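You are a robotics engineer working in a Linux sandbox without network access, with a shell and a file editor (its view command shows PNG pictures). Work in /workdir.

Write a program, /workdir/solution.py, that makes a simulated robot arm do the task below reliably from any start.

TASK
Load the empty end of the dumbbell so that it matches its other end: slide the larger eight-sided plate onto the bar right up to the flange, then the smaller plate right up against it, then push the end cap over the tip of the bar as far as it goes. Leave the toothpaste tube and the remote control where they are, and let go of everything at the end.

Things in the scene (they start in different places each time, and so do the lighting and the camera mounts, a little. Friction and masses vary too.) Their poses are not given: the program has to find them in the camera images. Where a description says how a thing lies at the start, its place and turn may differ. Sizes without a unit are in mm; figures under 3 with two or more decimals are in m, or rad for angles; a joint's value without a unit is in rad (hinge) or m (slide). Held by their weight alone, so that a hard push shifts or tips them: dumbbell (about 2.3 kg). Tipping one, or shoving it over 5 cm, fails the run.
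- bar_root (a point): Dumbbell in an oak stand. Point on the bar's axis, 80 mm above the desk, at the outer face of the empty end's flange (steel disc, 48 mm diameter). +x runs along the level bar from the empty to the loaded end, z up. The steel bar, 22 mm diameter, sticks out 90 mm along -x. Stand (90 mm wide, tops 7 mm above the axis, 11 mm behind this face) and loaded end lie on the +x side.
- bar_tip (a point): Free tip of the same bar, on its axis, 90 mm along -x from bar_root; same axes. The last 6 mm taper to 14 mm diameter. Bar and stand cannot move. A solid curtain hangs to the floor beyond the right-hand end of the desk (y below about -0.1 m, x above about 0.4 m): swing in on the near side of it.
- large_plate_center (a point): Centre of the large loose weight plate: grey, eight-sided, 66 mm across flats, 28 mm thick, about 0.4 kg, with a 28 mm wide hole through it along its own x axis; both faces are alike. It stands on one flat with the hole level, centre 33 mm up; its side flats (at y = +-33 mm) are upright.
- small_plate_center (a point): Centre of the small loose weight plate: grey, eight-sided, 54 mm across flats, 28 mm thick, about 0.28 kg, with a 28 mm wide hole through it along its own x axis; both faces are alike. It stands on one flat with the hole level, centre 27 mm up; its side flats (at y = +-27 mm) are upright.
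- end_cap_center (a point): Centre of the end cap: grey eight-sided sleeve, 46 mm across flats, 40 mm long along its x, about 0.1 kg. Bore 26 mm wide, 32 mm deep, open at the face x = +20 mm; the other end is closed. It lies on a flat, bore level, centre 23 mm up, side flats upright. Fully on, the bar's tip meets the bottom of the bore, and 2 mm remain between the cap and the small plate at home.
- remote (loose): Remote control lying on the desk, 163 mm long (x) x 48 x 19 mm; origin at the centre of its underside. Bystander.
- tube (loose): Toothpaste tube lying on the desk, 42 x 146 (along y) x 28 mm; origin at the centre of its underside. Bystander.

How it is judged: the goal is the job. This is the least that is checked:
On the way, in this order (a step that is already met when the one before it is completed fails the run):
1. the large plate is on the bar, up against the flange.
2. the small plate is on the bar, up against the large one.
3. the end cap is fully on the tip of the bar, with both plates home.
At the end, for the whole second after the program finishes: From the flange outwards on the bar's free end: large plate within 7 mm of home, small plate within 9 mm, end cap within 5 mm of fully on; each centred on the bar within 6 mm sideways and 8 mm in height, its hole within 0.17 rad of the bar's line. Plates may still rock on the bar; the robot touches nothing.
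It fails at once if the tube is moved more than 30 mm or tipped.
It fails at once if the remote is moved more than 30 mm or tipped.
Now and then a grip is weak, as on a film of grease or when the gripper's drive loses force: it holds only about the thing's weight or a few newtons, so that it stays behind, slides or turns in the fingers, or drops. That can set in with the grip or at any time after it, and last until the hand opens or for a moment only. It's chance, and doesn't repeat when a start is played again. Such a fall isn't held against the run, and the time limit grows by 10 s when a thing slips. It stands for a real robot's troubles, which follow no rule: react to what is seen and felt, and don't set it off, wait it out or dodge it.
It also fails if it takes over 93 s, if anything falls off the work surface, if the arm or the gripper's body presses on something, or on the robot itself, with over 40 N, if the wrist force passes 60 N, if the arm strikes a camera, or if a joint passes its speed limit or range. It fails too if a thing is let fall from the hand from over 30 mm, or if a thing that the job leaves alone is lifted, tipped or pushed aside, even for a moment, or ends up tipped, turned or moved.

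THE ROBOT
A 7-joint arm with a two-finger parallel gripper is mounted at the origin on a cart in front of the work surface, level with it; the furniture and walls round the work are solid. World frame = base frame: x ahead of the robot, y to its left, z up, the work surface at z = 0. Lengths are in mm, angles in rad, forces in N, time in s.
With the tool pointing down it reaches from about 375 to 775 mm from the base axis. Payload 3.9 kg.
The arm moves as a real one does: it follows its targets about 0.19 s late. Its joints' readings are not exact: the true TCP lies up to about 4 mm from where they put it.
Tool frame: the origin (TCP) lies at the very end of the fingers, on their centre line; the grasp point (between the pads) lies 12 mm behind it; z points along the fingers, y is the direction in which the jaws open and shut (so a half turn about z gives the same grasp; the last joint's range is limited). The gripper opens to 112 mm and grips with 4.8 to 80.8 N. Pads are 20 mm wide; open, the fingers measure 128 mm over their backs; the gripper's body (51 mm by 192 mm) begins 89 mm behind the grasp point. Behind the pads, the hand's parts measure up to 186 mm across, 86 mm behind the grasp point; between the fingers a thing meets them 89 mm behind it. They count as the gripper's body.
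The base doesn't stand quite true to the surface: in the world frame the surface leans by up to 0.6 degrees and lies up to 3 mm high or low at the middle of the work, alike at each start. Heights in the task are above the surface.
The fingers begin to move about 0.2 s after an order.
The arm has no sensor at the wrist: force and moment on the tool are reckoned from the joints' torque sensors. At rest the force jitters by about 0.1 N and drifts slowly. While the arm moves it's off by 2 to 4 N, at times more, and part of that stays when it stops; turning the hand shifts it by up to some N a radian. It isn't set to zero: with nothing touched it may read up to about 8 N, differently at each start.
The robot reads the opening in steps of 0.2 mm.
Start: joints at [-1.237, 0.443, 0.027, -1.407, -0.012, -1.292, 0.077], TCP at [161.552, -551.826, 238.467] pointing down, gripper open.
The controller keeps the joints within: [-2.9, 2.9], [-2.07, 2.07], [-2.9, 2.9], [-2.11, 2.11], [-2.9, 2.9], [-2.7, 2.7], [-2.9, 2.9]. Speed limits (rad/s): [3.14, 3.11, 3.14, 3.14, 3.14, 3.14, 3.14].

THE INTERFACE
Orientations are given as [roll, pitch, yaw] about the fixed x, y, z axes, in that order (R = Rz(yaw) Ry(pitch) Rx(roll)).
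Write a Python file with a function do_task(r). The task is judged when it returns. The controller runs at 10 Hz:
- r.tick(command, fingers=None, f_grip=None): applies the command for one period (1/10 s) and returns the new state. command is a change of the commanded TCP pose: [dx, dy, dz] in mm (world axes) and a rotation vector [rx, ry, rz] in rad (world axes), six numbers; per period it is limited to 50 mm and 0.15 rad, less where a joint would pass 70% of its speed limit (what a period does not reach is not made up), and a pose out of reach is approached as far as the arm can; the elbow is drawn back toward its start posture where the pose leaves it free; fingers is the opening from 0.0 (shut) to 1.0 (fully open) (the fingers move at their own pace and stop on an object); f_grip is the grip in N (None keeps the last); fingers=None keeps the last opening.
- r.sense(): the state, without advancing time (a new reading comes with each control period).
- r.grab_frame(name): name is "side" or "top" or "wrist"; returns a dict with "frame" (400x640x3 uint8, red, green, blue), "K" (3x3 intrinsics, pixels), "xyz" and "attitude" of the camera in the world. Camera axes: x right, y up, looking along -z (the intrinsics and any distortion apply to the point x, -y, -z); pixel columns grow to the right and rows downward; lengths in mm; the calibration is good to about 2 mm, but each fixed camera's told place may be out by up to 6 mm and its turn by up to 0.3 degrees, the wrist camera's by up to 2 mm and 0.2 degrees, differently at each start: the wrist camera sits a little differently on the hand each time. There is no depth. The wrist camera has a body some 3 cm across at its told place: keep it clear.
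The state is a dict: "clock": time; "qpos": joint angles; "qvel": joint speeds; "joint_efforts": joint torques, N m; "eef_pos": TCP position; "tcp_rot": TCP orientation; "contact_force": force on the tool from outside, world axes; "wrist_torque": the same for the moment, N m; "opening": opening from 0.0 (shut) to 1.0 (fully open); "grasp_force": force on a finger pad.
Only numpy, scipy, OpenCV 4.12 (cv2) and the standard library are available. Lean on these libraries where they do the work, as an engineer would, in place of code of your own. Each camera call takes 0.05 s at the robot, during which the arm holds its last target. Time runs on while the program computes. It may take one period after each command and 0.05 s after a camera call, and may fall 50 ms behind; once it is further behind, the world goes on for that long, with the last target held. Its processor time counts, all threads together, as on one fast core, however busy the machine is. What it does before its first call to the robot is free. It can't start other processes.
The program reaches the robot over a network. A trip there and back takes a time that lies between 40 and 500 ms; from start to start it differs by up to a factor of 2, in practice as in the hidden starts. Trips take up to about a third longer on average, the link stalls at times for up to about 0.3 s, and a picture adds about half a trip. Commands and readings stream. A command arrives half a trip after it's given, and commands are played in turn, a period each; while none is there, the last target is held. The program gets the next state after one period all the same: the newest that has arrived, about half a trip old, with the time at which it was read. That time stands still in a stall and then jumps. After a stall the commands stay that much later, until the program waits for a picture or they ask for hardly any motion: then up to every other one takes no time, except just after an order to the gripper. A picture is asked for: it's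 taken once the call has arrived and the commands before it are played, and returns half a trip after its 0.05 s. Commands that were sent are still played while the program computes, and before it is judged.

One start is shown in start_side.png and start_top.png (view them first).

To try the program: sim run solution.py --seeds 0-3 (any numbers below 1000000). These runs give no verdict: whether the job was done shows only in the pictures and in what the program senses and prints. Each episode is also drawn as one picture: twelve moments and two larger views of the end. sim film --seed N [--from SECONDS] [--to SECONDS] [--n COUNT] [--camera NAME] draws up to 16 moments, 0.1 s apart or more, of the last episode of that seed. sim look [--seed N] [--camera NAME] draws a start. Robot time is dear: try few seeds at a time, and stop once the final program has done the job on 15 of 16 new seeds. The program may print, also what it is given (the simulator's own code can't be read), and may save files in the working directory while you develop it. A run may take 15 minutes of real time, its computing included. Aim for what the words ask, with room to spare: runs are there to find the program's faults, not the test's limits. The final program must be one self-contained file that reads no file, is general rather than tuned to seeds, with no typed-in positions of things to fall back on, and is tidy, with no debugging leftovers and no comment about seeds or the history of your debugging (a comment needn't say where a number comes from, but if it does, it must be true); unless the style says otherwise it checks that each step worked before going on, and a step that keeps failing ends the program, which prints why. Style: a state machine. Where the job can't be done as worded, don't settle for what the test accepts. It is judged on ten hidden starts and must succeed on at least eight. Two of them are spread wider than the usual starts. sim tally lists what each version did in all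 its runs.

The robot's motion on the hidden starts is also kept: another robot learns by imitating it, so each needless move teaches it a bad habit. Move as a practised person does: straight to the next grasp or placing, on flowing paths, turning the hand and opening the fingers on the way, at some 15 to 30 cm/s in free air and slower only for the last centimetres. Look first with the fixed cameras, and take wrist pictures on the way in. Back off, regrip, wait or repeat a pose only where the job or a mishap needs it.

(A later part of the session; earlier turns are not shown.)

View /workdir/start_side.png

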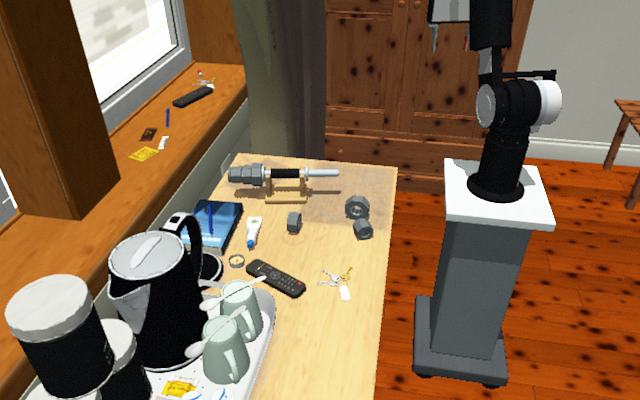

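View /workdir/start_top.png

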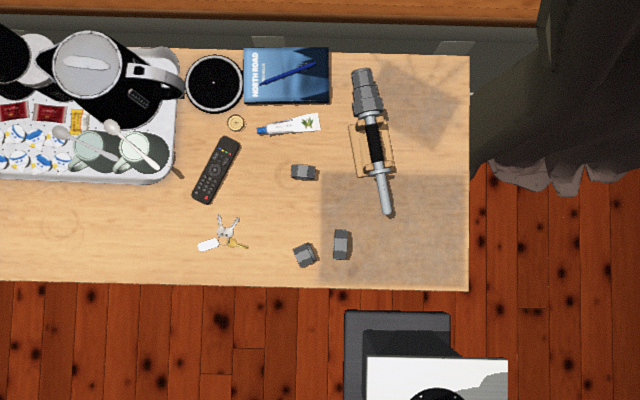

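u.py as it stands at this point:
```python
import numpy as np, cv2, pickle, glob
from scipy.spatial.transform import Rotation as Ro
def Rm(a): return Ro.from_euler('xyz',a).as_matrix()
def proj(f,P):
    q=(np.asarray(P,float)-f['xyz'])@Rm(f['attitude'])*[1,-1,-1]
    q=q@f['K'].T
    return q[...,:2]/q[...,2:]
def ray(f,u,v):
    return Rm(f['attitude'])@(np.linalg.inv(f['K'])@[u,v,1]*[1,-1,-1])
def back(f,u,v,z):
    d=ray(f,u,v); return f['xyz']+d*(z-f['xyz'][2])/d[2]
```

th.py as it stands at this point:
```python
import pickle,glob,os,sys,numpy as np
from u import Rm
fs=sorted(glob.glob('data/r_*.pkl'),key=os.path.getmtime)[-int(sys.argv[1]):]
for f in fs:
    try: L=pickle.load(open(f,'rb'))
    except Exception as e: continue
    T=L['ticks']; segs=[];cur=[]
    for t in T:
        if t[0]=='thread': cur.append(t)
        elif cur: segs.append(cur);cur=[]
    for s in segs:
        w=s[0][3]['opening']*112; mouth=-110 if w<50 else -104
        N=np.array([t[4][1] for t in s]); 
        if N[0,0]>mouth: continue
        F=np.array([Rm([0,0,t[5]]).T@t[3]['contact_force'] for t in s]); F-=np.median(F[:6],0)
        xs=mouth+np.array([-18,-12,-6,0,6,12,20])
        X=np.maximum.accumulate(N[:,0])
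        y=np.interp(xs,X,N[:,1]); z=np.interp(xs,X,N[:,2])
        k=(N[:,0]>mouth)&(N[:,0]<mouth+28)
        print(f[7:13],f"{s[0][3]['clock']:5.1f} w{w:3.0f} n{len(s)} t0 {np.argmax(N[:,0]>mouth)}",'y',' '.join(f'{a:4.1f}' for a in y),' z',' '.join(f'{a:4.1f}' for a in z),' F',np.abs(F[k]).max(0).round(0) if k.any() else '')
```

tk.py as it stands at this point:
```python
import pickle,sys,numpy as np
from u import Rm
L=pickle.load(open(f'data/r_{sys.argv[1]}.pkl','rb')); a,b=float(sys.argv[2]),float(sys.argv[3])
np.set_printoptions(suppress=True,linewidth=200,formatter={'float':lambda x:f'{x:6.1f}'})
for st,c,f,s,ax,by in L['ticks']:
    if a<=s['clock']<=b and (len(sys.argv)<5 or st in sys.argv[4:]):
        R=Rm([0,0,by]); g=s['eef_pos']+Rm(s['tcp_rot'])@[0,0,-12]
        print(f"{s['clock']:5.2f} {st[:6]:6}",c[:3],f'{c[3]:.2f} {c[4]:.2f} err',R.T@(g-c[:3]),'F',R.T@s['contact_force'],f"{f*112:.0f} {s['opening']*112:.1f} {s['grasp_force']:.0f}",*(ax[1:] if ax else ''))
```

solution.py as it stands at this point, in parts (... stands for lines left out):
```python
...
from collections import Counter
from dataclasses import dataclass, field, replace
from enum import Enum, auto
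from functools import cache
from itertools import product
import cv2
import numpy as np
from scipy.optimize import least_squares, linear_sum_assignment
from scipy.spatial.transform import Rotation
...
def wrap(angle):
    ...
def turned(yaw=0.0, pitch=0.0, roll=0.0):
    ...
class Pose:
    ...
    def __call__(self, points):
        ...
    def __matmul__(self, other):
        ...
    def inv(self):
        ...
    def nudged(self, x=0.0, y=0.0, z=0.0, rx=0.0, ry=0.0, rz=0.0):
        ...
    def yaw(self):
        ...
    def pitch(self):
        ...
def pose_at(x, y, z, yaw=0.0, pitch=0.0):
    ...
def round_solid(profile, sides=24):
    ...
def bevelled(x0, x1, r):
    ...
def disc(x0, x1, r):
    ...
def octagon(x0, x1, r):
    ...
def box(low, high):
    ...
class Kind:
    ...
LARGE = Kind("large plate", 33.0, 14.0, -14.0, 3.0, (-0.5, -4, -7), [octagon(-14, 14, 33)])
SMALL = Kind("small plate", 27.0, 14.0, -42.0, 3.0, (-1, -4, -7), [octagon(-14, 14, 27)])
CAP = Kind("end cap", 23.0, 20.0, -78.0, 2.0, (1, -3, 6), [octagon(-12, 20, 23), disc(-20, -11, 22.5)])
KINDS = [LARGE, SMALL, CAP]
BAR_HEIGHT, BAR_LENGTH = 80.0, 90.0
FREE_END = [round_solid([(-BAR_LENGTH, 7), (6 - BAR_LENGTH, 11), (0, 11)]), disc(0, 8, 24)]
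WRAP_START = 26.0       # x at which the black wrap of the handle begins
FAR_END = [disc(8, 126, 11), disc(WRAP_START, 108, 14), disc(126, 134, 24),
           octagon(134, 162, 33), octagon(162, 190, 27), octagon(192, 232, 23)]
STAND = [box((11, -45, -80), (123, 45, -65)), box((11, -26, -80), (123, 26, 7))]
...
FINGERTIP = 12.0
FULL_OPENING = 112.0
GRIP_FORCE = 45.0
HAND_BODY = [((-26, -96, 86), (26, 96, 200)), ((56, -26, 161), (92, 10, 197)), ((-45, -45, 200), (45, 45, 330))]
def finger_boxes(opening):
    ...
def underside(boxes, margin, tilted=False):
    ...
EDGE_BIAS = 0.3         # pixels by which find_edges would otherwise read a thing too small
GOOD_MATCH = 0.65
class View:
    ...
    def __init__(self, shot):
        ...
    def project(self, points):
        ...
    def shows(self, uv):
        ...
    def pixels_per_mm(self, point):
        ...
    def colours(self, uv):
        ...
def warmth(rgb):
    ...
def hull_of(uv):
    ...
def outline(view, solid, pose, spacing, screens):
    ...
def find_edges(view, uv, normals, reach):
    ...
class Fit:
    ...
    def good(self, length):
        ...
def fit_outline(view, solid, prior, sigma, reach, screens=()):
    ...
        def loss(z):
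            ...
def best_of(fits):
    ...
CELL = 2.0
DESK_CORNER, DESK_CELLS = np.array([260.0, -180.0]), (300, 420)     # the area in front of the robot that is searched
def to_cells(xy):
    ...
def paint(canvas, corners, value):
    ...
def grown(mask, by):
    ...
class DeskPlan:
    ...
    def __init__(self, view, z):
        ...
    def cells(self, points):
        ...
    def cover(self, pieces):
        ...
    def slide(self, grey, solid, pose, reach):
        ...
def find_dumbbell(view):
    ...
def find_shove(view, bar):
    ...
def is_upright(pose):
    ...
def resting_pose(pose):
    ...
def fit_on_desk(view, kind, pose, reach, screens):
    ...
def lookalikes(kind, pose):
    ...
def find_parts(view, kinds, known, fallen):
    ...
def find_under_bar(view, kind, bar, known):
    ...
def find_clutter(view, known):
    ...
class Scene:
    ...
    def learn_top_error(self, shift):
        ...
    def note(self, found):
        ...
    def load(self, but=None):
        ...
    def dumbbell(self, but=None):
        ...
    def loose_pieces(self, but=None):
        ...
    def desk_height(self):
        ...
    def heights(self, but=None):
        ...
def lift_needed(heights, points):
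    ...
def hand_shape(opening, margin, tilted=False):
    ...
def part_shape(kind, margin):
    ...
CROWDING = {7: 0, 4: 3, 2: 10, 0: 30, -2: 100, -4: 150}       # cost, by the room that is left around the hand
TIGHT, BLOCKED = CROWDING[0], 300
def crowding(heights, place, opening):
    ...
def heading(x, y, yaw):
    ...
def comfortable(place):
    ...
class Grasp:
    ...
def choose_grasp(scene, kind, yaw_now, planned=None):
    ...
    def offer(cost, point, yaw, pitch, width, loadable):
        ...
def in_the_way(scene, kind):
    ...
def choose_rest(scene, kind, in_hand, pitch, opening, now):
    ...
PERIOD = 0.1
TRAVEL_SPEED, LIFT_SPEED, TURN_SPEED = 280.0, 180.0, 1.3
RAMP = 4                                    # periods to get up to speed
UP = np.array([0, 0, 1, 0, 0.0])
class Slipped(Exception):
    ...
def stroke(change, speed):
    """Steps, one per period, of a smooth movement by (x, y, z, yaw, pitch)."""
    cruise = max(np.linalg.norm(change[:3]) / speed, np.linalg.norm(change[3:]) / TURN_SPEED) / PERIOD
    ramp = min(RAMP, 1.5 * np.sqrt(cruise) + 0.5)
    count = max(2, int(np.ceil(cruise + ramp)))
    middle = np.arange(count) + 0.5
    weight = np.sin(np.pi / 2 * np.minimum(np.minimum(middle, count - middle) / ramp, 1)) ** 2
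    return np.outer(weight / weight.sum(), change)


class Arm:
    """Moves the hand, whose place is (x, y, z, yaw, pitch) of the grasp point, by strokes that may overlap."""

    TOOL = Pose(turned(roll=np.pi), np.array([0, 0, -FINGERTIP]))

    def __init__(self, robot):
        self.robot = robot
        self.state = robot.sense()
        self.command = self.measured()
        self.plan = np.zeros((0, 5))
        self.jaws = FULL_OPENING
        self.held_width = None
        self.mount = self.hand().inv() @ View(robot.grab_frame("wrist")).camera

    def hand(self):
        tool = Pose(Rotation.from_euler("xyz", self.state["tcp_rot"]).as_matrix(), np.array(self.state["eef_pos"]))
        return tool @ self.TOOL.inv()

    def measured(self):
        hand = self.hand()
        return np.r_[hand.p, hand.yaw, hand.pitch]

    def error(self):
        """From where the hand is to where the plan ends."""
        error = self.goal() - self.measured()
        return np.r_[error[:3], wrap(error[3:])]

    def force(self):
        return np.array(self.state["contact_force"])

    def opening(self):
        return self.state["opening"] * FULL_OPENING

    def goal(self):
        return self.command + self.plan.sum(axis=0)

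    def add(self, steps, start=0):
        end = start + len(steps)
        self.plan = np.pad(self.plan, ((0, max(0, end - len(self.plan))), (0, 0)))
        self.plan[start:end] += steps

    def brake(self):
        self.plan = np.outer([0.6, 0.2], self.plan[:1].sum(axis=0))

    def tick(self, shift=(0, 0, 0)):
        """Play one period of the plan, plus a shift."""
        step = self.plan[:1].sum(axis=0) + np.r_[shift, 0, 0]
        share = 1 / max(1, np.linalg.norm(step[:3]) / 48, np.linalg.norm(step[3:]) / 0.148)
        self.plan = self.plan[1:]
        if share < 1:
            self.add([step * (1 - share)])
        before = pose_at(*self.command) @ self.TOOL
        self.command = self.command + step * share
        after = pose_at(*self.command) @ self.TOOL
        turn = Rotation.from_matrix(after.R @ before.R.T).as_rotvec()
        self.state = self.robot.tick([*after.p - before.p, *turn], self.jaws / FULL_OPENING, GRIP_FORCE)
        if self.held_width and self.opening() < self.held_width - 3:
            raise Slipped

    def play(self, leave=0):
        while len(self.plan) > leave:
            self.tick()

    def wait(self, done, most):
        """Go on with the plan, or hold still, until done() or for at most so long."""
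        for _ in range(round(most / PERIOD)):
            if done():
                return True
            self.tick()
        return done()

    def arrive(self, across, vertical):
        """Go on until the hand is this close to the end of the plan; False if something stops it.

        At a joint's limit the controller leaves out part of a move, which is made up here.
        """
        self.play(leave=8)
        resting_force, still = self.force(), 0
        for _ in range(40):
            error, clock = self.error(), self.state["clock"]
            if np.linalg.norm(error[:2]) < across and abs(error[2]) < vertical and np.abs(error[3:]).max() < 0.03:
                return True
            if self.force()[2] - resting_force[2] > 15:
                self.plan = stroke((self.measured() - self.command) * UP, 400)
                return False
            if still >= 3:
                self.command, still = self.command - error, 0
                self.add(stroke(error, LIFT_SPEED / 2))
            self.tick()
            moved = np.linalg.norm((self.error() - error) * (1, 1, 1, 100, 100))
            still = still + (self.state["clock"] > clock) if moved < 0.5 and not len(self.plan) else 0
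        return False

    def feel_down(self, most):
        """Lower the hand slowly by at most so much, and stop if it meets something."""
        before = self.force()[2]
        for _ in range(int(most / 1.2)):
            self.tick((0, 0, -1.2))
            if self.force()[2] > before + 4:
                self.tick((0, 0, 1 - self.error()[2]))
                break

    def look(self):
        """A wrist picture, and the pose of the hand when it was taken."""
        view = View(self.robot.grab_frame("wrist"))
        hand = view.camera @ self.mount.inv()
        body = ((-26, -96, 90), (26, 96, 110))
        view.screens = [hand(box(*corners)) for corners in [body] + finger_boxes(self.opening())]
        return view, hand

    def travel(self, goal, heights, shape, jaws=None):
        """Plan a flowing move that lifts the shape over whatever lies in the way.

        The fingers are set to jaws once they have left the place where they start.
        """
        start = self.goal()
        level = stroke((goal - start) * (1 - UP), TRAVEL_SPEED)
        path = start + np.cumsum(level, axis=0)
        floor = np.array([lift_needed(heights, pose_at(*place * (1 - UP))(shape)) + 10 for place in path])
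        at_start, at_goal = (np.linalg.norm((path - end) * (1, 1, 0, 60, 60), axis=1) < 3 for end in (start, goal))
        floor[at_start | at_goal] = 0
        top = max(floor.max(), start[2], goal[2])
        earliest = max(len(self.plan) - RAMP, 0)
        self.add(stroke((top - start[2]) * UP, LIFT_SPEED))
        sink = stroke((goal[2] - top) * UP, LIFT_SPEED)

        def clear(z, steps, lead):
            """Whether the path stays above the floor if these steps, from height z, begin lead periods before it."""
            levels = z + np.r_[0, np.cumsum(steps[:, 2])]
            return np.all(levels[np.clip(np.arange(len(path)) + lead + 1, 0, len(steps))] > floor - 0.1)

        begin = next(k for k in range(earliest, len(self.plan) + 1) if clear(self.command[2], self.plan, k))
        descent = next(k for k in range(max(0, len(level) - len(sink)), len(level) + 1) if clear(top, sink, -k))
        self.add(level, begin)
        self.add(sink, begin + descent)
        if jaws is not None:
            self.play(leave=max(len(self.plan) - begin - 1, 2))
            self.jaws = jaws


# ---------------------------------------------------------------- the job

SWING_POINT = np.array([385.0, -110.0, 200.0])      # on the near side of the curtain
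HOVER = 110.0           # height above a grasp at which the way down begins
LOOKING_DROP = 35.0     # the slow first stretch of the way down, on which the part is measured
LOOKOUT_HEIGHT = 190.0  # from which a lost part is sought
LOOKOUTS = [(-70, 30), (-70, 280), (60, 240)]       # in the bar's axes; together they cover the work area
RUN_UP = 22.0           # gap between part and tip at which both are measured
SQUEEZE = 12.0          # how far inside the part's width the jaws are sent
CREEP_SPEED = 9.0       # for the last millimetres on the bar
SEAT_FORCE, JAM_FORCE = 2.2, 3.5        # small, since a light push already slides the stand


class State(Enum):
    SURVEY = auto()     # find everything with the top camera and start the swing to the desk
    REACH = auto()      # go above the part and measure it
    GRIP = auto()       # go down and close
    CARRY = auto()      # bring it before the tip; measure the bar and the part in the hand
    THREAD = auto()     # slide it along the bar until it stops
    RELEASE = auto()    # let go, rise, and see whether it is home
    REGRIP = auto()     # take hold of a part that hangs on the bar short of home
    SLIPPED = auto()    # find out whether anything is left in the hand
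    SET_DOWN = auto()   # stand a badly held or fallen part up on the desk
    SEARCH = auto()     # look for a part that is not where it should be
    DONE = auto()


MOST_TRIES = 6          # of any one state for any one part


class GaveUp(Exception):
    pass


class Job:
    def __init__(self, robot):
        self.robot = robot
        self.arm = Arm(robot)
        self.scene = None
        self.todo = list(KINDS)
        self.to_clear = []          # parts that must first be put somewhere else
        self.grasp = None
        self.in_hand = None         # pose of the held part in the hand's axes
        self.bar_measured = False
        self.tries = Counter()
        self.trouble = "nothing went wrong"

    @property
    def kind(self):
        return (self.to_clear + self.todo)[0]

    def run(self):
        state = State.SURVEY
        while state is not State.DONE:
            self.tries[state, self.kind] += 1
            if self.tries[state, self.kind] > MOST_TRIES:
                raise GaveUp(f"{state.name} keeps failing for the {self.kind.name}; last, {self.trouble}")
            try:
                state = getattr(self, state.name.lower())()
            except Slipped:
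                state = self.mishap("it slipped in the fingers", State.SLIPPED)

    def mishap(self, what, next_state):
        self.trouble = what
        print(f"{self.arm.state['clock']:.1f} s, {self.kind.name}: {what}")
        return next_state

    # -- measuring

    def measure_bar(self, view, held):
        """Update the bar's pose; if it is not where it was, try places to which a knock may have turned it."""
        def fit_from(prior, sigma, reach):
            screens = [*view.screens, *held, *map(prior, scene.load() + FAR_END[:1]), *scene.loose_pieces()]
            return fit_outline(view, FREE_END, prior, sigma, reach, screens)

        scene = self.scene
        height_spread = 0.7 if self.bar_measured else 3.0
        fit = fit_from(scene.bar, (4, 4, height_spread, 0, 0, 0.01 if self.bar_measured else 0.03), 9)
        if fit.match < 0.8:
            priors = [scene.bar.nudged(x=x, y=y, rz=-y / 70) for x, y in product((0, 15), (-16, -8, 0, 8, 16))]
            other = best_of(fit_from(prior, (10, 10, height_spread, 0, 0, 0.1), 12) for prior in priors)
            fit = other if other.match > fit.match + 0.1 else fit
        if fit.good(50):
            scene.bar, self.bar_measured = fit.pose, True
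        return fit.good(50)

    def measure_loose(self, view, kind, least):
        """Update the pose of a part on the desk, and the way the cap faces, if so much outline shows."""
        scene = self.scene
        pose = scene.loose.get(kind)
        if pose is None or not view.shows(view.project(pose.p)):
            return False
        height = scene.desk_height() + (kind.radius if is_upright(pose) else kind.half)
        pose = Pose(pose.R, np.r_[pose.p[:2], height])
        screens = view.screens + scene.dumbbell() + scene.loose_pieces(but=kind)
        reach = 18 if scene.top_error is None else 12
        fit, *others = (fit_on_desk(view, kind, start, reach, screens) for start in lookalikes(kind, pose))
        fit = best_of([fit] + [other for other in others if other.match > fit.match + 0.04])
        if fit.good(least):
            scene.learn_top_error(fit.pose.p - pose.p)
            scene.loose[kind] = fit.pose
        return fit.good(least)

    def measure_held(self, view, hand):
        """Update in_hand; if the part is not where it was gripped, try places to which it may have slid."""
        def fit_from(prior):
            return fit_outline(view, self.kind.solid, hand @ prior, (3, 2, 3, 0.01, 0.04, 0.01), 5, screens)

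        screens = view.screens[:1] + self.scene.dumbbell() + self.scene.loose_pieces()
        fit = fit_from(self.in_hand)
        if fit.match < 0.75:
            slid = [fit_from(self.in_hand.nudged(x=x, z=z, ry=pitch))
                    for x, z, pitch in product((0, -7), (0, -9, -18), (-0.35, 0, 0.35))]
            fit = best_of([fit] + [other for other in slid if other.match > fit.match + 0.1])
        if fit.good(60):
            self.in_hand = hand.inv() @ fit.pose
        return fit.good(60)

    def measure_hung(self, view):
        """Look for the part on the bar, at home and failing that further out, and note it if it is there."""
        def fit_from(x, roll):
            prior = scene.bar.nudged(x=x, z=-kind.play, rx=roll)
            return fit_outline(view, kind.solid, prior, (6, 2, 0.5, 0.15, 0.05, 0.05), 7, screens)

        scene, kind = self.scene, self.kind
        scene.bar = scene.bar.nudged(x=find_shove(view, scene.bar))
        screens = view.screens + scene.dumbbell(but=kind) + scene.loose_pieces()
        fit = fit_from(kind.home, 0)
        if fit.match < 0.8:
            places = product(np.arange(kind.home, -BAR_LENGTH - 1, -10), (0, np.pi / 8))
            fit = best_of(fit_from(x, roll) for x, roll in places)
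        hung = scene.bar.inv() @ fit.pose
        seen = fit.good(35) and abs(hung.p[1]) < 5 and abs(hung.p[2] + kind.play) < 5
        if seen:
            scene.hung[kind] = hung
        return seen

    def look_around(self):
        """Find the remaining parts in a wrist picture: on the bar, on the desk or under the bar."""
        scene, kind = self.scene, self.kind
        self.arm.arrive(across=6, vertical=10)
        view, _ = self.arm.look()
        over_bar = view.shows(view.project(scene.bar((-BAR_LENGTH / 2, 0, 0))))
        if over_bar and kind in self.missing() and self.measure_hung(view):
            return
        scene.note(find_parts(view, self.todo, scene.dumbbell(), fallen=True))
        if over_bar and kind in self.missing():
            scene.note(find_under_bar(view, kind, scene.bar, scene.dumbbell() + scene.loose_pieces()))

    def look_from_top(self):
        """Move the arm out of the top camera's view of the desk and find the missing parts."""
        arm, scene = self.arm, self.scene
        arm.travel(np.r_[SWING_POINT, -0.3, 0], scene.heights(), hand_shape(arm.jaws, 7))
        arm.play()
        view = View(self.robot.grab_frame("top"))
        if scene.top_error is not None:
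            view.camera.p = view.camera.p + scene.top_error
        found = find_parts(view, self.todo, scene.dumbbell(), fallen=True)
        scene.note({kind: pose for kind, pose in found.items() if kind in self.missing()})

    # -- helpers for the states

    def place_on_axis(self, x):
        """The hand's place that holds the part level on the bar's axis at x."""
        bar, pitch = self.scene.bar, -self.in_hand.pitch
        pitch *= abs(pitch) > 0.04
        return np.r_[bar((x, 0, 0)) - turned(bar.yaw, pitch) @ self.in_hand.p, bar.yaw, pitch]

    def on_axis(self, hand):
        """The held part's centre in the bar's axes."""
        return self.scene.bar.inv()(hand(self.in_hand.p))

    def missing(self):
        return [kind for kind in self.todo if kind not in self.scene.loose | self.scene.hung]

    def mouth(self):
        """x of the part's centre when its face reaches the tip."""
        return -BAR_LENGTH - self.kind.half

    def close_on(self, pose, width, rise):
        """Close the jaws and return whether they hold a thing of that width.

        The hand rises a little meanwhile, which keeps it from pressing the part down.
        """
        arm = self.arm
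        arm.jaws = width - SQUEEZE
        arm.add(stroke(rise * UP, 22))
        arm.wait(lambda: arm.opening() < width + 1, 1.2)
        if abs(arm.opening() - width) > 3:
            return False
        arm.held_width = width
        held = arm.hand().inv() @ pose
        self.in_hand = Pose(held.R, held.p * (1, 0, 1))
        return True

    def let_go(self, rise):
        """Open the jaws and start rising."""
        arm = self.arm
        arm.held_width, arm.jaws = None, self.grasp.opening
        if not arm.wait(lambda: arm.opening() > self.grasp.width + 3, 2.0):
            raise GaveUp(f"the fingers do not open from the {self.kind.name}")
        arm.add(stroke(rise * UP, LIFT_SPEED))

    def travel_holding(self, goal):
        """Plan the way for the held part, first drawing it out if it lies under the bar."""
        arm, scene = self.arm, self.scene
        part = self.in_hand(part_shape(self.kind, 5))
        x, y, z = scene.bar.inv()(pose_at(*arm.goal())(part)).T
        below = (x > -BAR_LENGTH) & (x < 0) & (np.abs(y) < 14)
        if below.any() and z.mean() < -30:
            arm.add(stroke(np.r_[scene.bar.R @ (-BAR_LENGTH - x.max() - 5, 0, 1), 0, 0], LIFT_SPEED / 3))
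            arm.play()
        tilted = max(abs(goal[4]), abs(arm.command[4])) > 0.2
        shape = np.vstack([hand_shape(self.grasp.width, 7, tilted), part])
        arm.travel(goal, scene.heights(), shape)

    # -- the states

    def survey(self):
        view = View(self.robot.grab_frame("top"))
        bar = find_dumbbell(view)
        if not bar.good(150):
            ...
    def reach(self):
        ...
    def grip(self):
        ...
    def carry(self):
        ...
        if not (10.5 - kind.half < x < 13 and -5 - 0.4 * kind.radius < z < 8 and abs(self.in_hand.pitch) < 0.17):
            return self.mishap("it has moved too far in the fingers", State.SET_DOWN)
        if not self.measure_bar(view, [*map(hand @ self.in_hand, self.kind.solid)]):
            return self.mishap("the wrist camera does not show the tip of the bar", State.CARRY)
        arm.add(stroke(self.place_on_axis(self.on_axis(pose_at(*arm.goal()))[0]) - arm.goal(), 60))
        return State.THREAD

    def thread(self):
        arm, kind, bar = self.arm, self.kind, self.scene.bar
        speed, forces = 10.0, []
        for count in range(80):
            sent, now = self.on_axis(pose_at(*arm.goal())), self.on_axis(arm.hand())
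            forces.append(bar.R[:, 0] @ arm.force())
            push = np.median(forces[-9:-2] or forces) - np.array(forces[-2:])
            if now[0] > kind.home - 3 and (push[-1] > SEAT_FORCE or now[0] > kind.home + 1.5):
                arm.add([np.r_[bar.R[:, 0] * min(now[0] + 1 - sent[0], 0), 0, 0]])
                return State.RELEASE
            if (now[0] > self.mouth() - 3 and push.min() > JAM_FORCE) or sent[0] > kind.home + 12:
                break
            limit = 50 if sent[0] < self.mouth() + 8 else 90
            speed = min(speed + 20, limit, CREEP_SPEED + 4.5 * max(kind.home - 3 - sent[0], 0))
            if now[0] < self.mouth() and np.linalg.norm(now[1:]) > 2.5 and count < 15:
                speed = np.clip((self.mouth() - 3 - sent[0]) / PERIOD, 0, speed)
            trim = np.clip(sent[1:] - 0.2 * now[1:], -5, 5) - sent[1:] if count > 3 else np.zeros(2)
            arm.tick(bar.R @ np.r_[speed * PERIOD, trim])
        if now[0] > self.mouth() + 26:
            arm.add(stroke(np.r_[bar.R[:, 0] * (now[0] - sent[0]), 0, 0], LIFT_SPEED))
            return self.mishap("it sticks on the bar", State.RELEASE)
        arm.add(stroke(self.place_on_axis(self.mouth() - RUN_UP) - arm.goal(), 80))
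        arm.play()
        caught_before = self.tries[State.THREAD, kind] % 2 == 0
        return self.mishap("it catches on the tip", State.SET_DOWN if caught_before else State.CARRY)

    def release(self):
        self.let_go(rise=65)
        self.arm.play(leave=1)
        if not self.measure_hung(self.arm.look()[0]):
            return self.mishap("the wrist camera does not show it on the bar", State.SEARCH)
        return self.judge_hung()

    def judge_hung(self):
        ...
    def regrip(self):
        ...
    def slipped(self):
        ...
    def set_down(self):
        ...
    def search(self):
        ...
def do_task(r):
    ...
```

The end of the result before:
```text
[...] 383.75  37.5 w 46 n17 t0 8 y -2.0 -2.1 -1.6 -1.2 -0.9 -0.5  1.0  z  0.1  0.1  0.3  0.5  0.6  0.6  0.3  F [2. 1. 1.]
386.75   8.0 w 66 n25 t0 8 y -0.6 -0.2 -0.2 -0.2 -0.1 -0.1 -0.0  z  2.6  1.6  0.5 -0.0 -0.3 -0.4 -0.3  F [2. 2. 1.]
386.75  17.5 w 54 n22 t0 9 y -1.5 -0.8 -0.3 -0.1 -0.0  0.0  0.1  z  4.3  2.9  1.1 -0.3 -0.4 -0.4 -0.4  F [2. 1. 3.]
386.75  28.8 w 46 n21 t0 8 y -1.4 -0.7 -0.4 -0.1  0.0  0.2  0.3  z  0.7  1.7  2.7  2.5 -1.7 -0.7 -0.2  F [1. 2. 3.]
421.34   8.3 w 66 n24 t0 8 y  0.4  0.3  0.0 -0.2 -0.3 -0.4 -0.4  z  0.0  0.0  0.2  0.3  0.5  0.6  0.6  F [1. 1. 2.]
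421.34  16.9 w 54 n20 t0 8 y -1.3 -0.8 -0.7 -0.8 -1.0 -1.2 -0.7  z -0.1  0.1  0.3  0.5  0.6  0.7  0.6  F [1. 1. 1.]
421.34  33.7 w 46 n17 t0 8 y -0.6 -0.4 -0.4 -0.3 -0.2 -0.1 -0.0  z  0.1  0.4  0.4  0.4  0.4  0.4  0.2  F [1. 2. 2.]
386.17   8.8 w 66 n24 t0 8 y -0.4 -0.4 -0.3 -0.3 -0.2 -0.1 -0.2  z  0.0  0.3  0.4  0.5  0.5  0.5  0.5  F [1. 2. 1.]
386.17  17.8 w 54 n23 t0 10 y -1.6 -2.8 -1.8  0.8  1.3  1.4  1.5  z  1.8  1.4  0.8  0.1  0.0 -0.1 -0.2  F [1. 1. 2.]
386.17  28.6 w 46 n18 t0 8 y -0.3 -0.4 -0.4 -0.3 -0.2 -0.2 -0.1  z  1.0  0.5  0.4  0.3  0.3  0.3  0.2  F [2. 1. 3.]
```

```bash
cd /workdir && cat > th2.py <<'E'
import pickle,glob,os,sys,numpy as np
from u import Rm
fs=sorted(glob.glob('data/r_*.pkl'),key=os.path.getmtime)[-int(sys.argv[1]):]
out=[]
for f in fs:
    try: L=pickle.load(open(f,'rb'))
    except Exception as e: continue
    T=L['ticks']; segs=[];cur=[]
    for t in T:
        if t[0]=='thread': cur.append(t)
        elif cur: segs.append(cur);cur=[]
    for s in segs:
        w=s[0][3]['opening']*112; mouth=-110 if w<50 else -104
        N=np.array([t[4][1] for t in s]); 
        if N[0,0]>mouth: continue
        F=np.array([Rm([0,0,t[5]]).T@t[3]['contact_force'] for t in s]); F-=np.median(F[3:8],0)
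        k=(N[:,0]>mouth)
        if np.abs(F[k,2]).max()>3.5 or np.abs(F[k,1]).max()>3.5: out.append((round(w),f[7:13],'Fz '+' '.join(f'{a:3.0f}' for a in F[k,2]),'| z',' '.join(f'{a:4.1f}' for a in N[k,2][::2]),'| Fy',f'{F[k,1].min():.0f} {F[k,1].max():.0f}'))
for o in sorted(out): print(*o)
E
python3 th2.py 30
```

```text
46 386.75 Fz   1   1   1   0  -1  -3  -2  -2  -1  -1   3  11  13 | z  1.3 -1.1 -1.0 -0.2 -0.5 -1.2 -1.9 | Fy -2 1
46 393.68 Fz  -5  -8  -7  -7  -7  -7  -7 | z  0.5 -0.5 -0.3  0.1 | Fy -1 1
46 394.85 Fz  -3  -4  -5  -6  -6  -6  -6 | z -0.3 -1.0 -1.0 -0.4 | Fy -0 3
46 423.79 Fz  -3  -5  -6  -6  -6  -5  -4  -6  -4  -3 | z  0.7  0.0 -0.1  0.2  0.4 | Fy -1 0
46 425.87 Fz  -4  -5  -7  -7  -6  -7  -7  -6  -5 | z  0.4 -0.2 -0.2  0.2  0.2 | Fy -1 -0
54 383.75 Fz  -1  -0   0   1   0   0   3   3   3   3   2   4   5   4   4 | z  0.3  0.4  0.4  0.1  0.1  0.1  0.0 -0.1 | Fy -2 3
54 416.28 Fz  -1   1   5   5   5   5   5   4   4 | z -0.7 -0.6 -0.2 -0.3 -0.3 | Fy -2 1
66 399.20 Fz  -0  -1   0  -0   0   0  -1   4   4   3   4   5   6   6   6   7   7   7 | z  0.3  0.2  0.0 -0.1  0.2  0.2 -0.1 -0.0 -0.0 | Fy -1 1
66 419.68 Fz   4   3   3   3   3 | z  0.5  0.7  0.2 | Fy -2 1
```

```bash
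cd /workdir && python3 - <<'E'
s=open('solution.py').read()
a=s.index("    def thread(self):"); b=s.index("    def release(self):")
s=s[:a]+'''    def thread(self):
        seated, x = self.slide_on()
        if seated:
            return State.RELEASE
        if x > self.mouth() + 26:
            return self.mishap("it sticks on the bar", State.RELEASE)
        arm = self.arm
        arm.add(stroke(self.place_on_axis(self.mouth() - RUN_UP) - arm.goal(), 80))
        arm.play()
        caught_before = self.tries[State.THREAD, self.kind] % 2 == 0
        return self.mishap("it catches on the tip", State.SET_DOWN if caught_before else State.CARRY)

'''+s[b:]
c=s.index("    # -- the states")
s=s[:c]+'''    def slide_on(self):
        """Slide the held part along the bar until it stops; return whether that is at home, and its x."""
        arm, bar, home, mouth = self.arm, self.scene.bar, self.kind.home, self.mouth()
        speed, forces, free, aim, clock = 10.0, [], None, np.zeros(2), None
        for count in range(90):
            sent, now = self.on_axis(pose_at(*arm.goal())), self.on_axis(arm.hand())
            forces.append(arm.force() @ bar.R)
            push = (np.median(forces[-9:-2] or forces, axis=0) - forces[-2:])[:, 0]
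            seated = now[0] > home - 3 and (push[-1] > SEAT_FORCE or now[0] > home + 1.5)
            if seated or (now[0] > mouth - 3 and push.min() > JAM_FORCE) or sent[0] > home + 12:
                break
            limit = ENTRY_SPEED if now[0] < mouth + 5 else SLIDE_SPEED
            speed = min(speed + 20, limit, CREEP_SPEED + 4.5 * max(home - 3 - sent[0], 0))
            if now[0] < mouth and np.linalg.norm(now[1:]) > 2 and count < 20:
                speed = np.clip((mouth - 3 - sent[0]) / PERIOD, 0, speed)       # wait to be on the axis
            if now[0] < mouth or free is None:
                free = np.median(forces[-6:], axis=0)
            trim = np.zeros(2)
            if count > 3 and arm.state["clock"] != clock:
                side = (forces[-1] - free)[1:] * (now[0] > mouth)
                give = np.clip(aim + 0.12 * (side - np.clip(side, -SIDE_FORCE, SIDE_FORCE)), -2.5, 2.5) - aim
                trim = np.clip(sent[1:] + give - 0.2 * (now[1:] - aim), -5, 5) - sent[1:]
                aim = aim + give
            clock = arm.state["clock"]
            arm.tick(bar.R @ np.r_[speed * PERIOD, trim])
        arm.add([np.r_[bar.R[:, 0] * min(now[0] + 1 - sent[0], 0), 0, 0]])      # take back what is still on its way
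        return seated, now[0]

'''+s[c:]
s=s.replace('''CREEP_SPEED = 9.0       # for the last millimetres on the bar
SEAT_FORCE, JAM_FORCE = 2.2, 3.5        # small, since a light push already slides the stand
''','''ENTRY_SPEED, SLIDE_SPEED, CREEP_SPEED = 30.0, 90.0, 9.0     # over the tip, along the bar, for the last millimetres
SEAT_FORCE, JAM_FORCE = 2.2, 3.5        # small, since a light push already slides the stand
SIDE_FORCE = 2.5        # across the bar, above which the hand gives way
''')
open('solution.py','w').write(s)
E
awk 'length>120' solution.py; python3 mkdev.py "[]"; cat mkdev.py; sim run dev.py --seeds 1005-1005 | grep -v drawn;  sim run dev.py --seeds 1010-1011 | grep -v drawn; python3 th.py 3; python3 th2.py 3
```

```text
import sys
faults=sys.argv[1] if len(sys.argv)>1 else '[]'
open('dev.py','w').write(open('solution.py').read()+open('devtail.py').read()+f'''
_F={faults}   # (part index, state, tick in state, ticks open)
_N=Counter(); _OPEN=[0,0]
def _HOOK(s,c,f,g):
    k=KINDS.index(s.job.kind) if s.job.todo else 9; _N[k,s.st]+=1
    for a,b,t,n in _F:
        if (a,b,t)==(k,s.st,_N[k,s.st]): _OPEN[:]=n,(2*s.job.kind.radius+3)/112; print('inject',a,b,t,s.job.arm.state['clock'])
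    if _OPEN[0]>0: _OPEN[0]-=1; f=_OPEN[1]
    return c,f,g
''')
if len(sys.argv)>2: open('dev.py','a').write(f'''
_TOP={sys.argv[2]}
_carry=Job.carry
def _c(self):
    k=KINDS.index(self.kind)
    if k not in _TOP: return _carry(self)
    p=_TOP.pop(k); a=self.arm
    r=choose_rest(self.scene,self.kind,self.in_hand,p,self.grasp.opening,a.goal())+3*UP
    self.travel_holding(r); a.arrive(4,3); self.let_go(60); a.play(); print('toppled',a.state['clock'])
    a.add(stroke(-a.command*(0,0,0,0,1),100)); a.add(stroke(40*UP,100)); a.play(); a.jaws=2*self.kind.radius-12
    raise Slipped
Job.carry=_c
''')
seed 1005: ran (34.39 s, 0.32 s of it while the program computed)
  peaks (forces smoothed over 0.04 s; joint_speed as a share of its limit): {'wrist_N': 6.89, 'joint_speed': 0.53}
  printed:
    DONE 33.0
    log 386.17
1 run
seed 1010: ran (33.11 s, 0.36 s of it while the program computed)
  peaks (forces smoothed over 0.04 s; joint_speed as a share of its limit): {'wrist_N': 8.49, 'joint_speed': 0.39}
  printed:
    DONE 31.8
    log 407.72
seed 1011: ran (31.37 s, 0.33 s of it while the program computed)
  peaks (forces smoothed over 0.04 s; joint_speed as a share of its limit): {'wrist_N': 6.61, 'joint_speed': 0.44}
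  printed:
    DONE 30.0
    log 391.50
2 run
386.17   8.7 w 66 n31 t0 11 y -0.3 -0.4 -0.3 -0.1  0.0  0.1 -0.1  z  0.5  0.4  0.2  0.2  0.1  0.0  0.1  F [1. 1. 1.]
386.17  18.5 w 54 n27 t0 11 y -1.8 -2.6 -0.5  1.1  1.2  1.0  1.0  z  1.5  1.0  0.4 -0.1 -0.2 -0.2 -0.1  F [1. 2. 2.]
386.17  29.6 w 46 n23 t0 10 y -0.3 -0.4 -0.3 -0.2 -0.0  0.0  0.1  z  0.7  0.4  0.4  0.3  0.1  0.1  0.0  F [1. 1. 2.]
391.50   8.2 w 66 n29 t0 11 y -0.7 -0.0 -0.1 -0.1 -0.1 -0.1  0.6  z  2.0  0.7  0.0 -0.2 -0.3 -0.1  0.1  F [1. 2. 2.]
391.50  17.2 w 54 n29 t0 10 y -4.0 -1.5  0.6  2.8  1.3 -0.8 -2.1  z  0.7  0.3  0.3  0.3  0.1  0.3  0.3  F [1. 1. 1.]
391.50  26.7 w 46 n22 t0 10 y -1.3 -0.7 -0.5 -0.8 -1.0  0.3  1.4  z  0.1  0.2  0.5  0.5  0.5  0.2 -0.1  F [2. 2. 3.]
407.72   8.5 w 66 n29 t0 10 y -0.2  0.6  0.8  0.3 -0.6 -0.9 -1.1  z  1.2  0.5  0.2  0.0  0.0  0.0  0.1  F [2. 1. 1.]
407.72  18.0 w 54 n27 t0 10 y -1.5 -0.4 -0.2 -1.2  0.4  0.7  0.6  z -6.3 -2.0  1.5  2.1  0.7  0.1 -0.0  F [1. 2. 1.]
407.72  28.6 w 46 n22 t0 10 y -0.3 -0.8 -1.5 -1.5 -0.0  0.9  1.2  z  1.9  0.6  0.4  0.2  0.0 -0.1 -0.1  F [2. 2. 1.]
66 407.72 Fz  -1  -2  -1  -1  -1   0   0   0  -1  -1  -2  -0   2   1   1   1   2   2   6 | z -0.0  0.0  0.0  0.1 -0.0 -0.1 -0.2 -0.1  0.3  0.3 | Fy -3 1
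```

```bash
cd /workdir && cat > th3.py <<'E'
import pickle,sys,numpy as np
np.set_printoptions(suppress=True,linewidth=200,formatter={'float':lambda x:f'{x:6.1f}'})
L=pickle.load(open(f'data/r_{sys.argv[1]}.pkl','rb')); a,b=float(sys.argv[2]),float(sys.argv[3])
for st,c,f,s,ax,by in L['ticks']:
    if a<=s['clock']<=b and ax: print(f"{s['clock']:5.2f}",ax[0],ax[1],np.array(s['qvel'])*100)
E
python3 th3.py 391.50 17 20; echo; python3 th3.py 407.72 17.8 20.2; echo; python3 th3.py 386.17 18.3 20.6; python3 tk.py 407.72 16.9 18.2; python3 tk.py 391.50 16.3 17.3
```

```text
17.23 [-122.2   -2.7    2.1] [-123.0   -0.5    9.4] [  -0.0    1.1   -1.8   -0.5    0.9    1.6   -0.8]
17.33 [-119.2   -0.5    0.3] [-124.2   -3.8    4.2] [   0.0    2.9   -1.0   -0.1    0.7    0.4   -0.6]
17.43 [-116.2    0.0   -0.0] [-124.5   -4.3    3.5] [  -0.3    5.7   -1.5    3.3    1.5    0.4    0.2]
17.53 [-113.2    0.0   -0.0] [-125.0   -4.9    1.7] [   1.5    7.0   -1.4   10.1    1.0   -0.0    3.1]
17.63 [-110.2    0.8   -0.1] [-121.9   -3.9    0.6] [   0.5    6.0   -0.6    9.5    0.7   -0.0    0.7]
17.73 [-107.2    1.2   -0.2] [-117.5   -1.9    0.3] [   0.1    5.1   -0.7    9.1    0.5   -5.1   -0.2]
17.83 [-104.2    1.3   -0.2] [-113.9   -0.8    0.3] [   0.1    5.1   -0.6    9.0    0.3   -4.2   -0.0]
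17.93 [-101.2    1.3   -0.3] [-111.3    0.1    0.3] [  -0.1    4.9   -0.1    8.5    0.3   -4.1    0.4]
18.03 [ -98.2    1.1   -0.4] [-108.4    1.1    0.3] [   0.1    5.1   -0.1    8.5    0.4   -4.0   -2.7]
18.13 [ -98.2    0.7   -0.4] [-105.7    2.1    0.3] [  -0.4    4.9    0.3    8.3    0.7   -3.7   -3.0]
18.23 [ -96.2    0.0   -0.5] [-103.0    3.1    0.3] [  -2.5    3.1   -0.2    5.2    0.3   -2.1   -2.2]
18.33 [ -93.2   -0.6   -0.5] [-100.4    3.2    0.2] [  -3.0    2.1   -1.3    3.3    0.5   -2.2   -2.1]
18.43 [ -88.2   -1.0   -0.6] [ -98.9    2.0    0.1] [  -3.4    2.9   -0.3    5.8    0.1   -2.3   -2.9]
18.53 [ -81.2   -1.1   -0.6] [ -97.0    0.6    0.2] [  -4.4    5.2   -0.2    9.3    0.1   -4.1   -3.6]
18.63 [ -72.2   -1.1   -0.6] [ -94.1   -0.3    0.3] [  -5.7    7.7    0.1   14.2    0.0   -6.1   -3.9]
18.73 [ -63.2   -0.8   -0.7] [ -89.6   -1.3    0.3] [  -6.7   10.9    0.2   19.4   -0.3   -8.3   -3.8]
18.83 [ -54.2   -0.4   -0.8] [ -83.3   -2.3    0.3] [  -7.6   12.7    0.5   23.0    0.1  -10.0   -3.5]
18.93 [ -49.1    0.3   -0.8] [ -75.3   -3.3    0.3] [  -7.7   14.0    5.0   24.5    0.0  -11.3   -3.6]
19.03 [ -46.4    0.8   -0.9] [ -66.9   -2.7    0.1] [  -5.8   11.9    4.3   20.6   -3.6   -9.0   -2.0]
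19.13 [ -44.9    1.1   -0.8] [ -58.7   -1.4   -0.2] [  -3.6    8.1    2.5   14.3   -2.1   -6.6   -0.7]
19.23 [ -44.0    1.2   -0.7] [ -52.5   -0.6   -0.5] [  -1.7    4.9    1.7    8.9   -1.2   -4.5   -0.5]
19.33 [ -43.1    1.2   -0.6] [ -48.6   -0.0   -0.5] [  -0.7    2.8    1.0    5.4   -0.6   -2.8   -0.2]
19.43 [ -42.2    1.1   -0.5] [ -46.3    0.5   -0.3] [  -0.3    1.7    0.4    3.5   -0.4   -2.3   -0.4]
19.53 [ -41.3    1.0   -0.5] [ -44.8    0.7   -0.1] [  -0.7    1.5    0.2    3.0   -0.3   -1.5   -0.2]
19.63 [ -40.4    0.8   -0.5] [ -43.7    0.9    0.1] [  -1.0    1.1    0.2    2.8   -0.2   -1.5   -0.6]
19.71 [ -39.5    0.6   -0.6] [ -42.6    0.9    0.2] [  -1.0    1.1    0.2    2.7   -0.1   -2.0   -0.7]
19.71 [ -38.6    0.5   -0.6] [ -42.2    0.7    0.1] [  -1.0    1.1    0.2    2.7   -0.1   -2.0   -0.7]
19.71 [ -37.7    0.5   -0.6] [ -42.2    0.7    0.1] [  -1.0    1.1    0.2    2.7   -0.1   -2.0   -0.7]

18.01 [-121.1   -1.9   -7.5] [-123.9   -3.4   -3.1] [   2.1    1.5   -1.2   -0.3    1.0    1.2   -0.5]
18.12 [-118.1   -1.0   -4.0] [-124.2   -3.2   -6.4] [   1.9    2.3   -0.2    0.0    0.5   -0.1    0.1]
18.22 [-115.1   -0.1   -0.5] [-124.3   -2.6   -7.1] [   3.0    0.5   -0.0    6.1   -0.1   -3.5    6.0]
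18.32 [-112.1   -0.0    0.0] [-123.6   -1.9   -7.4] [   3.8    0.0   -0.3   10.9   -0.1  -11.8    6.2]
18.42 [-109.1    0.2    1.0] [-120.2   -1.2   -5.1] [   2.6   -0.1   -0.1    9.8   -0.2   -8.7    4.9]
18.52 [-107.0    0.3    1.5] [-116.7   -0.4   -2.4] [   1.6    0.4    0.2    8.6    0.2   -6.8    3.8]
18.62 [-104.0    0.4    1.5] [-113.2   -0.2   -0.1] [   1.0    2.0   -0.1    7.3    0.1   -5.4    2.5]
18.72 [-101.0    0.4    1.2] [-110.3   -0.2    1.4] [   0.5    3.6   -0.1    7.1   -0.2   -3.9    2.3]
18.81 [-101.0    0.5    0.8] [-107.9   -0.4    2.0] [   0.5    4.1    0.0    7.1    0.4   -2.8    2.2]
18.91 [-101.0    0.6    0.4] [-105.6   -0.7    2.1] [   0.2    3.3    0.0    3.8   -1.2   -0.9    0.7]
19.02 [ -99.0    0.9    0.0] [-103.4   -1.4    2.0] [   0.4    1.5    1.8    0.9   -0.3    0.1    0.5]
19.11 [ -96.0    1.1   -0.3] [-102.2   -0.9    1.5] [   0.3    1.9    1.2    2.1   -0.1   -0.1    1.1]
19.22 [ -93.0    1.1   -0.5] [-101.4   -0.2    1.2] [   0.4    3.6    1.3    5.1   -0.3   -2.2    1.6]
19.32 [ -90.0    1.1   -0.7] [ -99.3    0.2    0.9] [   0.5    4.5    1.3    6.3    0.1   -1.7    2.2]
19.42 [ -85.0    1.0   -0.8] [ -96.8    0.5    0.5] [   0.1    4.6    1.4    7.1   -0.5   -2.4    1.8]
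19.51 [ -78.0    0.9   -0.9] [ -93.9    0.7    0.2] [   0.2    5.8    1.7    9.6   -0.4   -3.7    2.6]
19.62 [ -69.0    0.7   -0.9] [ -90.9    0.7    0.1] [  -0.1    8.3    3.0   14.0   -1.0   -5.5    3.8]
19.71 [ -60.0    0.6   -0.9] [ -85.8    0.6   -0.0] [   0.1   10.7    3.5   18.2   -1.3   -7.5    4.6]
19.82 [ -52.4    0.5   -0.9] [ -79.8    0.5   -0.1] [  -0.1   12.2    4.1   21.6   -1.6   -8.5    5.5]
19.92 [ -48.1    0.4   -0.8] [ -71.0    0.5   -0.1] [   0.0   12.1    3.8   20.8   -1.6   -8.6    5.3]
20.01 [ -45.8    0.3   -0.8] [ -62.6    0.5   -0.3] [   0.0    9.4    3.0   16.5   -1.3   -6.8    3.9]
20.11 [ -44.6    0.2   -0.7] [ -55.8    0.5   -0.4] [   0.1    5.9    1.9   10.5   -0.9   -5.0    2.4]

18.50 [-123.5   -0.4    0.9] [-128.2    2.2    3.9] [  -0.6    0.9   -0.2    0.4    0.3    0.7   -0.0]
18.60 [-120.5    0.0    0.0] [-127.1   -0.1    2.6] [  -0.7    2.7   -0.0    3.2    0.2    0.2    0.6]
18.70 [-117.5    0.0    0.0] [-126.4   -0.5    2.4] [  -1.3    5.0   -0.1    6.0    0.5   -0.2    0.6]
18.80 [-114.5    0.0    0.0] [-124.3   -1.1    2.0] [  -1.6    5.1    0.0    6.4    0.4   -0.0    0.9]
18.90 [-111.5    0.4   -0.3] [-121.6   -1.9    1.4] [  -1.7    4.7    1.4    7.2    0.2    0.5    1.1]
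19.00 [-108.5    1.0   -0.5] [-118.2   -2.9    1.2] [  -1.1    4.4    4.0    7.5   -0.3   -4.1    1.3]
19.10 [-107.0    1.4   -0.7] [-114.5   -2.4    1.0] [  -0.8    4.4    2.9    7.3   -0.2   -4.1    1.9]
19.20 [-104.0    1.7   -0.8] [-112.0   -1.2    0.6] [   0.0    3.7    1.8    5.7    1.0   -2.4    1.6]
19.30 [-101.0    1.7   -0.9] [-109.5   -0.3    0.3] [  -0.5    3.8    1.8    5.8    0.1   -3.0    1.5]
19.40 [ -98.0    1.6   -0.9] [-107.4    0.6    0.1] [  -1.1    4.2    1.9    7.3   -0.1   -3.1    1.3]
19.50 [ -95.0    1.4   -0.9] [-104.8    1.0   -0.1] [  -1.5    4.2    1.9    7.6   -0.1   -3.5    0.9]
19.60 [ -92.0    1.2   -0.9] [-101.9    1.2   -0.1] [  -1.7    4.4    1.6    8.1    0.2   -3.1    0.7]
19.70 [ -89.0    0.9   -0.8] [ -99.0    1.3   -0.2] [  -2.3    4.6    1.9    7.7   -0.0   -3.3    0.9]
19.80 [ -84.0    0.7   -0.8] [ -96.1    1.2   -0.2] [  -2.2    3.9    1.9    7.6    0.1   -3.4    1.0]
19.90 [ -77.0    0.5   -0.7] [ -93.1    1.1   -0.2] [  -3.0    5.1    2.9   10.1    0.1   -4.7    1.3]
20.00 [ -68.0    0.3   -0.7] [ -89.8    1.0   -0.2] [  -4.0    7.4    4.1   14.1    0.2   -6.1    2.4]
20.10 [ -59.0    0.1   -0.7] [ -85.1    1.0   -0.1] [  -5.1    9.9    5.6   19.0   -3.0   -8.6    3.4]
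20.20 [ -51.8   -0.1   -0.6] [ -78.6    1.1   -0.1] [  -6.1   11.5    6.9   21.8   -3.5   -9.4    4.3]
20.30 [ -47.8   -0.3   -0.6] [ -70.6    0.5   -0.0] [  -6.6   10.9    7.7   20.7   -3.8   -9.0    4.6]
20.40 [ -45.7   -0.3   -0.6] [ -62.3    0.1   -0.1] [  -6.5    7.8    7.0   15.4   -4.1   -7.0    4.8]
20.50 [ -44.5   -0.2   -0.6] [ -55.2   -0.2   -0.3] [  -5.6    4.0    6.4    9.2   -4.4   -4.5    4.7]
20.60 [ -43.6   -0.1   -0.5] [ -50.4   -0.5   -0.3] [  -4.4    1.4    6.3    4.9   -4.3   -2.6    4.1]
16.98 carry  [ 433.4   71.4  143.1] 0.35 0.00 err [  52.0   37.0    7.1] F [   0.8    6.1   -1.1] 42 53.8 45
17.08 carry  [ 420.0   49.6  129.7] 0.38 0.00 err [  51.4   36.4   20.2] F [   0.4    4.3    0.8] 42 53.8 45
17.18 carry  [ 410.3   33.9  112.9] 0.40 0.00 err [  45.1   31.7   32.0] F [   1.9    5.7    0.8] 42 53.8 45
17.29 carry  [ 406.0   27.0   96.1] 0.41 0.00 err [  30.2   21.1   37.3] F [   0.7    4.3    1.1] 42 53.8 45
17.39 carry  [ 405.5   26.1   82.7] 0.41 0.00 err [  15.9   11.0   37.8] F [  -0.6    4.6   -0.2] 42 53.8 45
17.49 carry  [ 405.5   26.1   76.3] 0.41 0.00 err [   7.4    4.7   30.8] F [  -0.4    3.5    0.3] 42 53.8 45
17.59 carry  [ 405.5   26.1   75.5] 0.41 0.00 err [   3.1    2.2   18.8] F [   1.2    4.8    0.2] 42 53.8 45
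17.68 carry  [ 405.5   26.1   75.5] 0.41 0.00 err [   1.4    0.5   10.5] F [  -0.3    4.0   -1.2] 42 53.8 45
17.79 carry  [ 405.5   26.1   75.5] 0.41 0.00 err [   0.1   -1.4    5.0] F [   0.5    6.7    0.2] 42 53.8 45
18.01 thread [ 408.2   27.4   76.1] 0.41 0.00 err [  -3.2   -1.3    1.1] F [   1.4    5.3   -0.1] 42 53.8 45 [-123.9   -3.4   -3.1]
18.12 thread [ 410.6   29.4   79.6] 0.40 0.00 err [  -6.2   -1.6   -3.1] F [   1.3    5.5   -0.0] 42 53.8 45 [-124.2   -3.2   -6.4]
16.39 carry  [ 446.1  151.7  122.1] 0.04 0.00 err [  48.0   36.2   34.6] F [  -1.7    3.0   -4.6] 42 53.8 45
16.49 carry  [ 439.7  146.9  105.6] 0.05 0.00 err [  34.8   26.9   41.2] F [  -1.6    2.3   -4.8] 42 53.8 45
16.59 carry  [ 438.9  146.3   92.4] 0.05 0.00 err [  19.4   16.3   40.7] F [  -4.8    1.2   -5.2] 42 53.8 45
16.69 carry  [ 438.9  146.3   86.1] 0.05 0.00 err [   9.5    9.6   33.2] F [  -3.7    3.0   -5.3] 42 53.8 45
16.79 carry  [ 438.9  146.3   85.3] 0.05 0.00 err [   5.7    6.8   23.1] F [  -2.6    3.2   -6.4] 42 53.8 45
16.89 carry  [ 438.9  146.3   85.3] 0.05 0.00 err [   3.8    5.1   13.6] F [  -1.6    3.4   -5.8] 42 53.8 45
16.99 carry  [ 438.9  146.3   85.3] 0.05 0.00 err [   2.1    2.6    7.0] F [  -2.5    2.8   -4.9] 42 53.8 45
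17.23 thread [ 441.9  146.9   85.0] 0.04 0.00 err [  -2.1   -1.1    2.2] F [  -2.4    3.0   -5.0] 42 53.8 45 [-123.0   -0.5    9.4]
```

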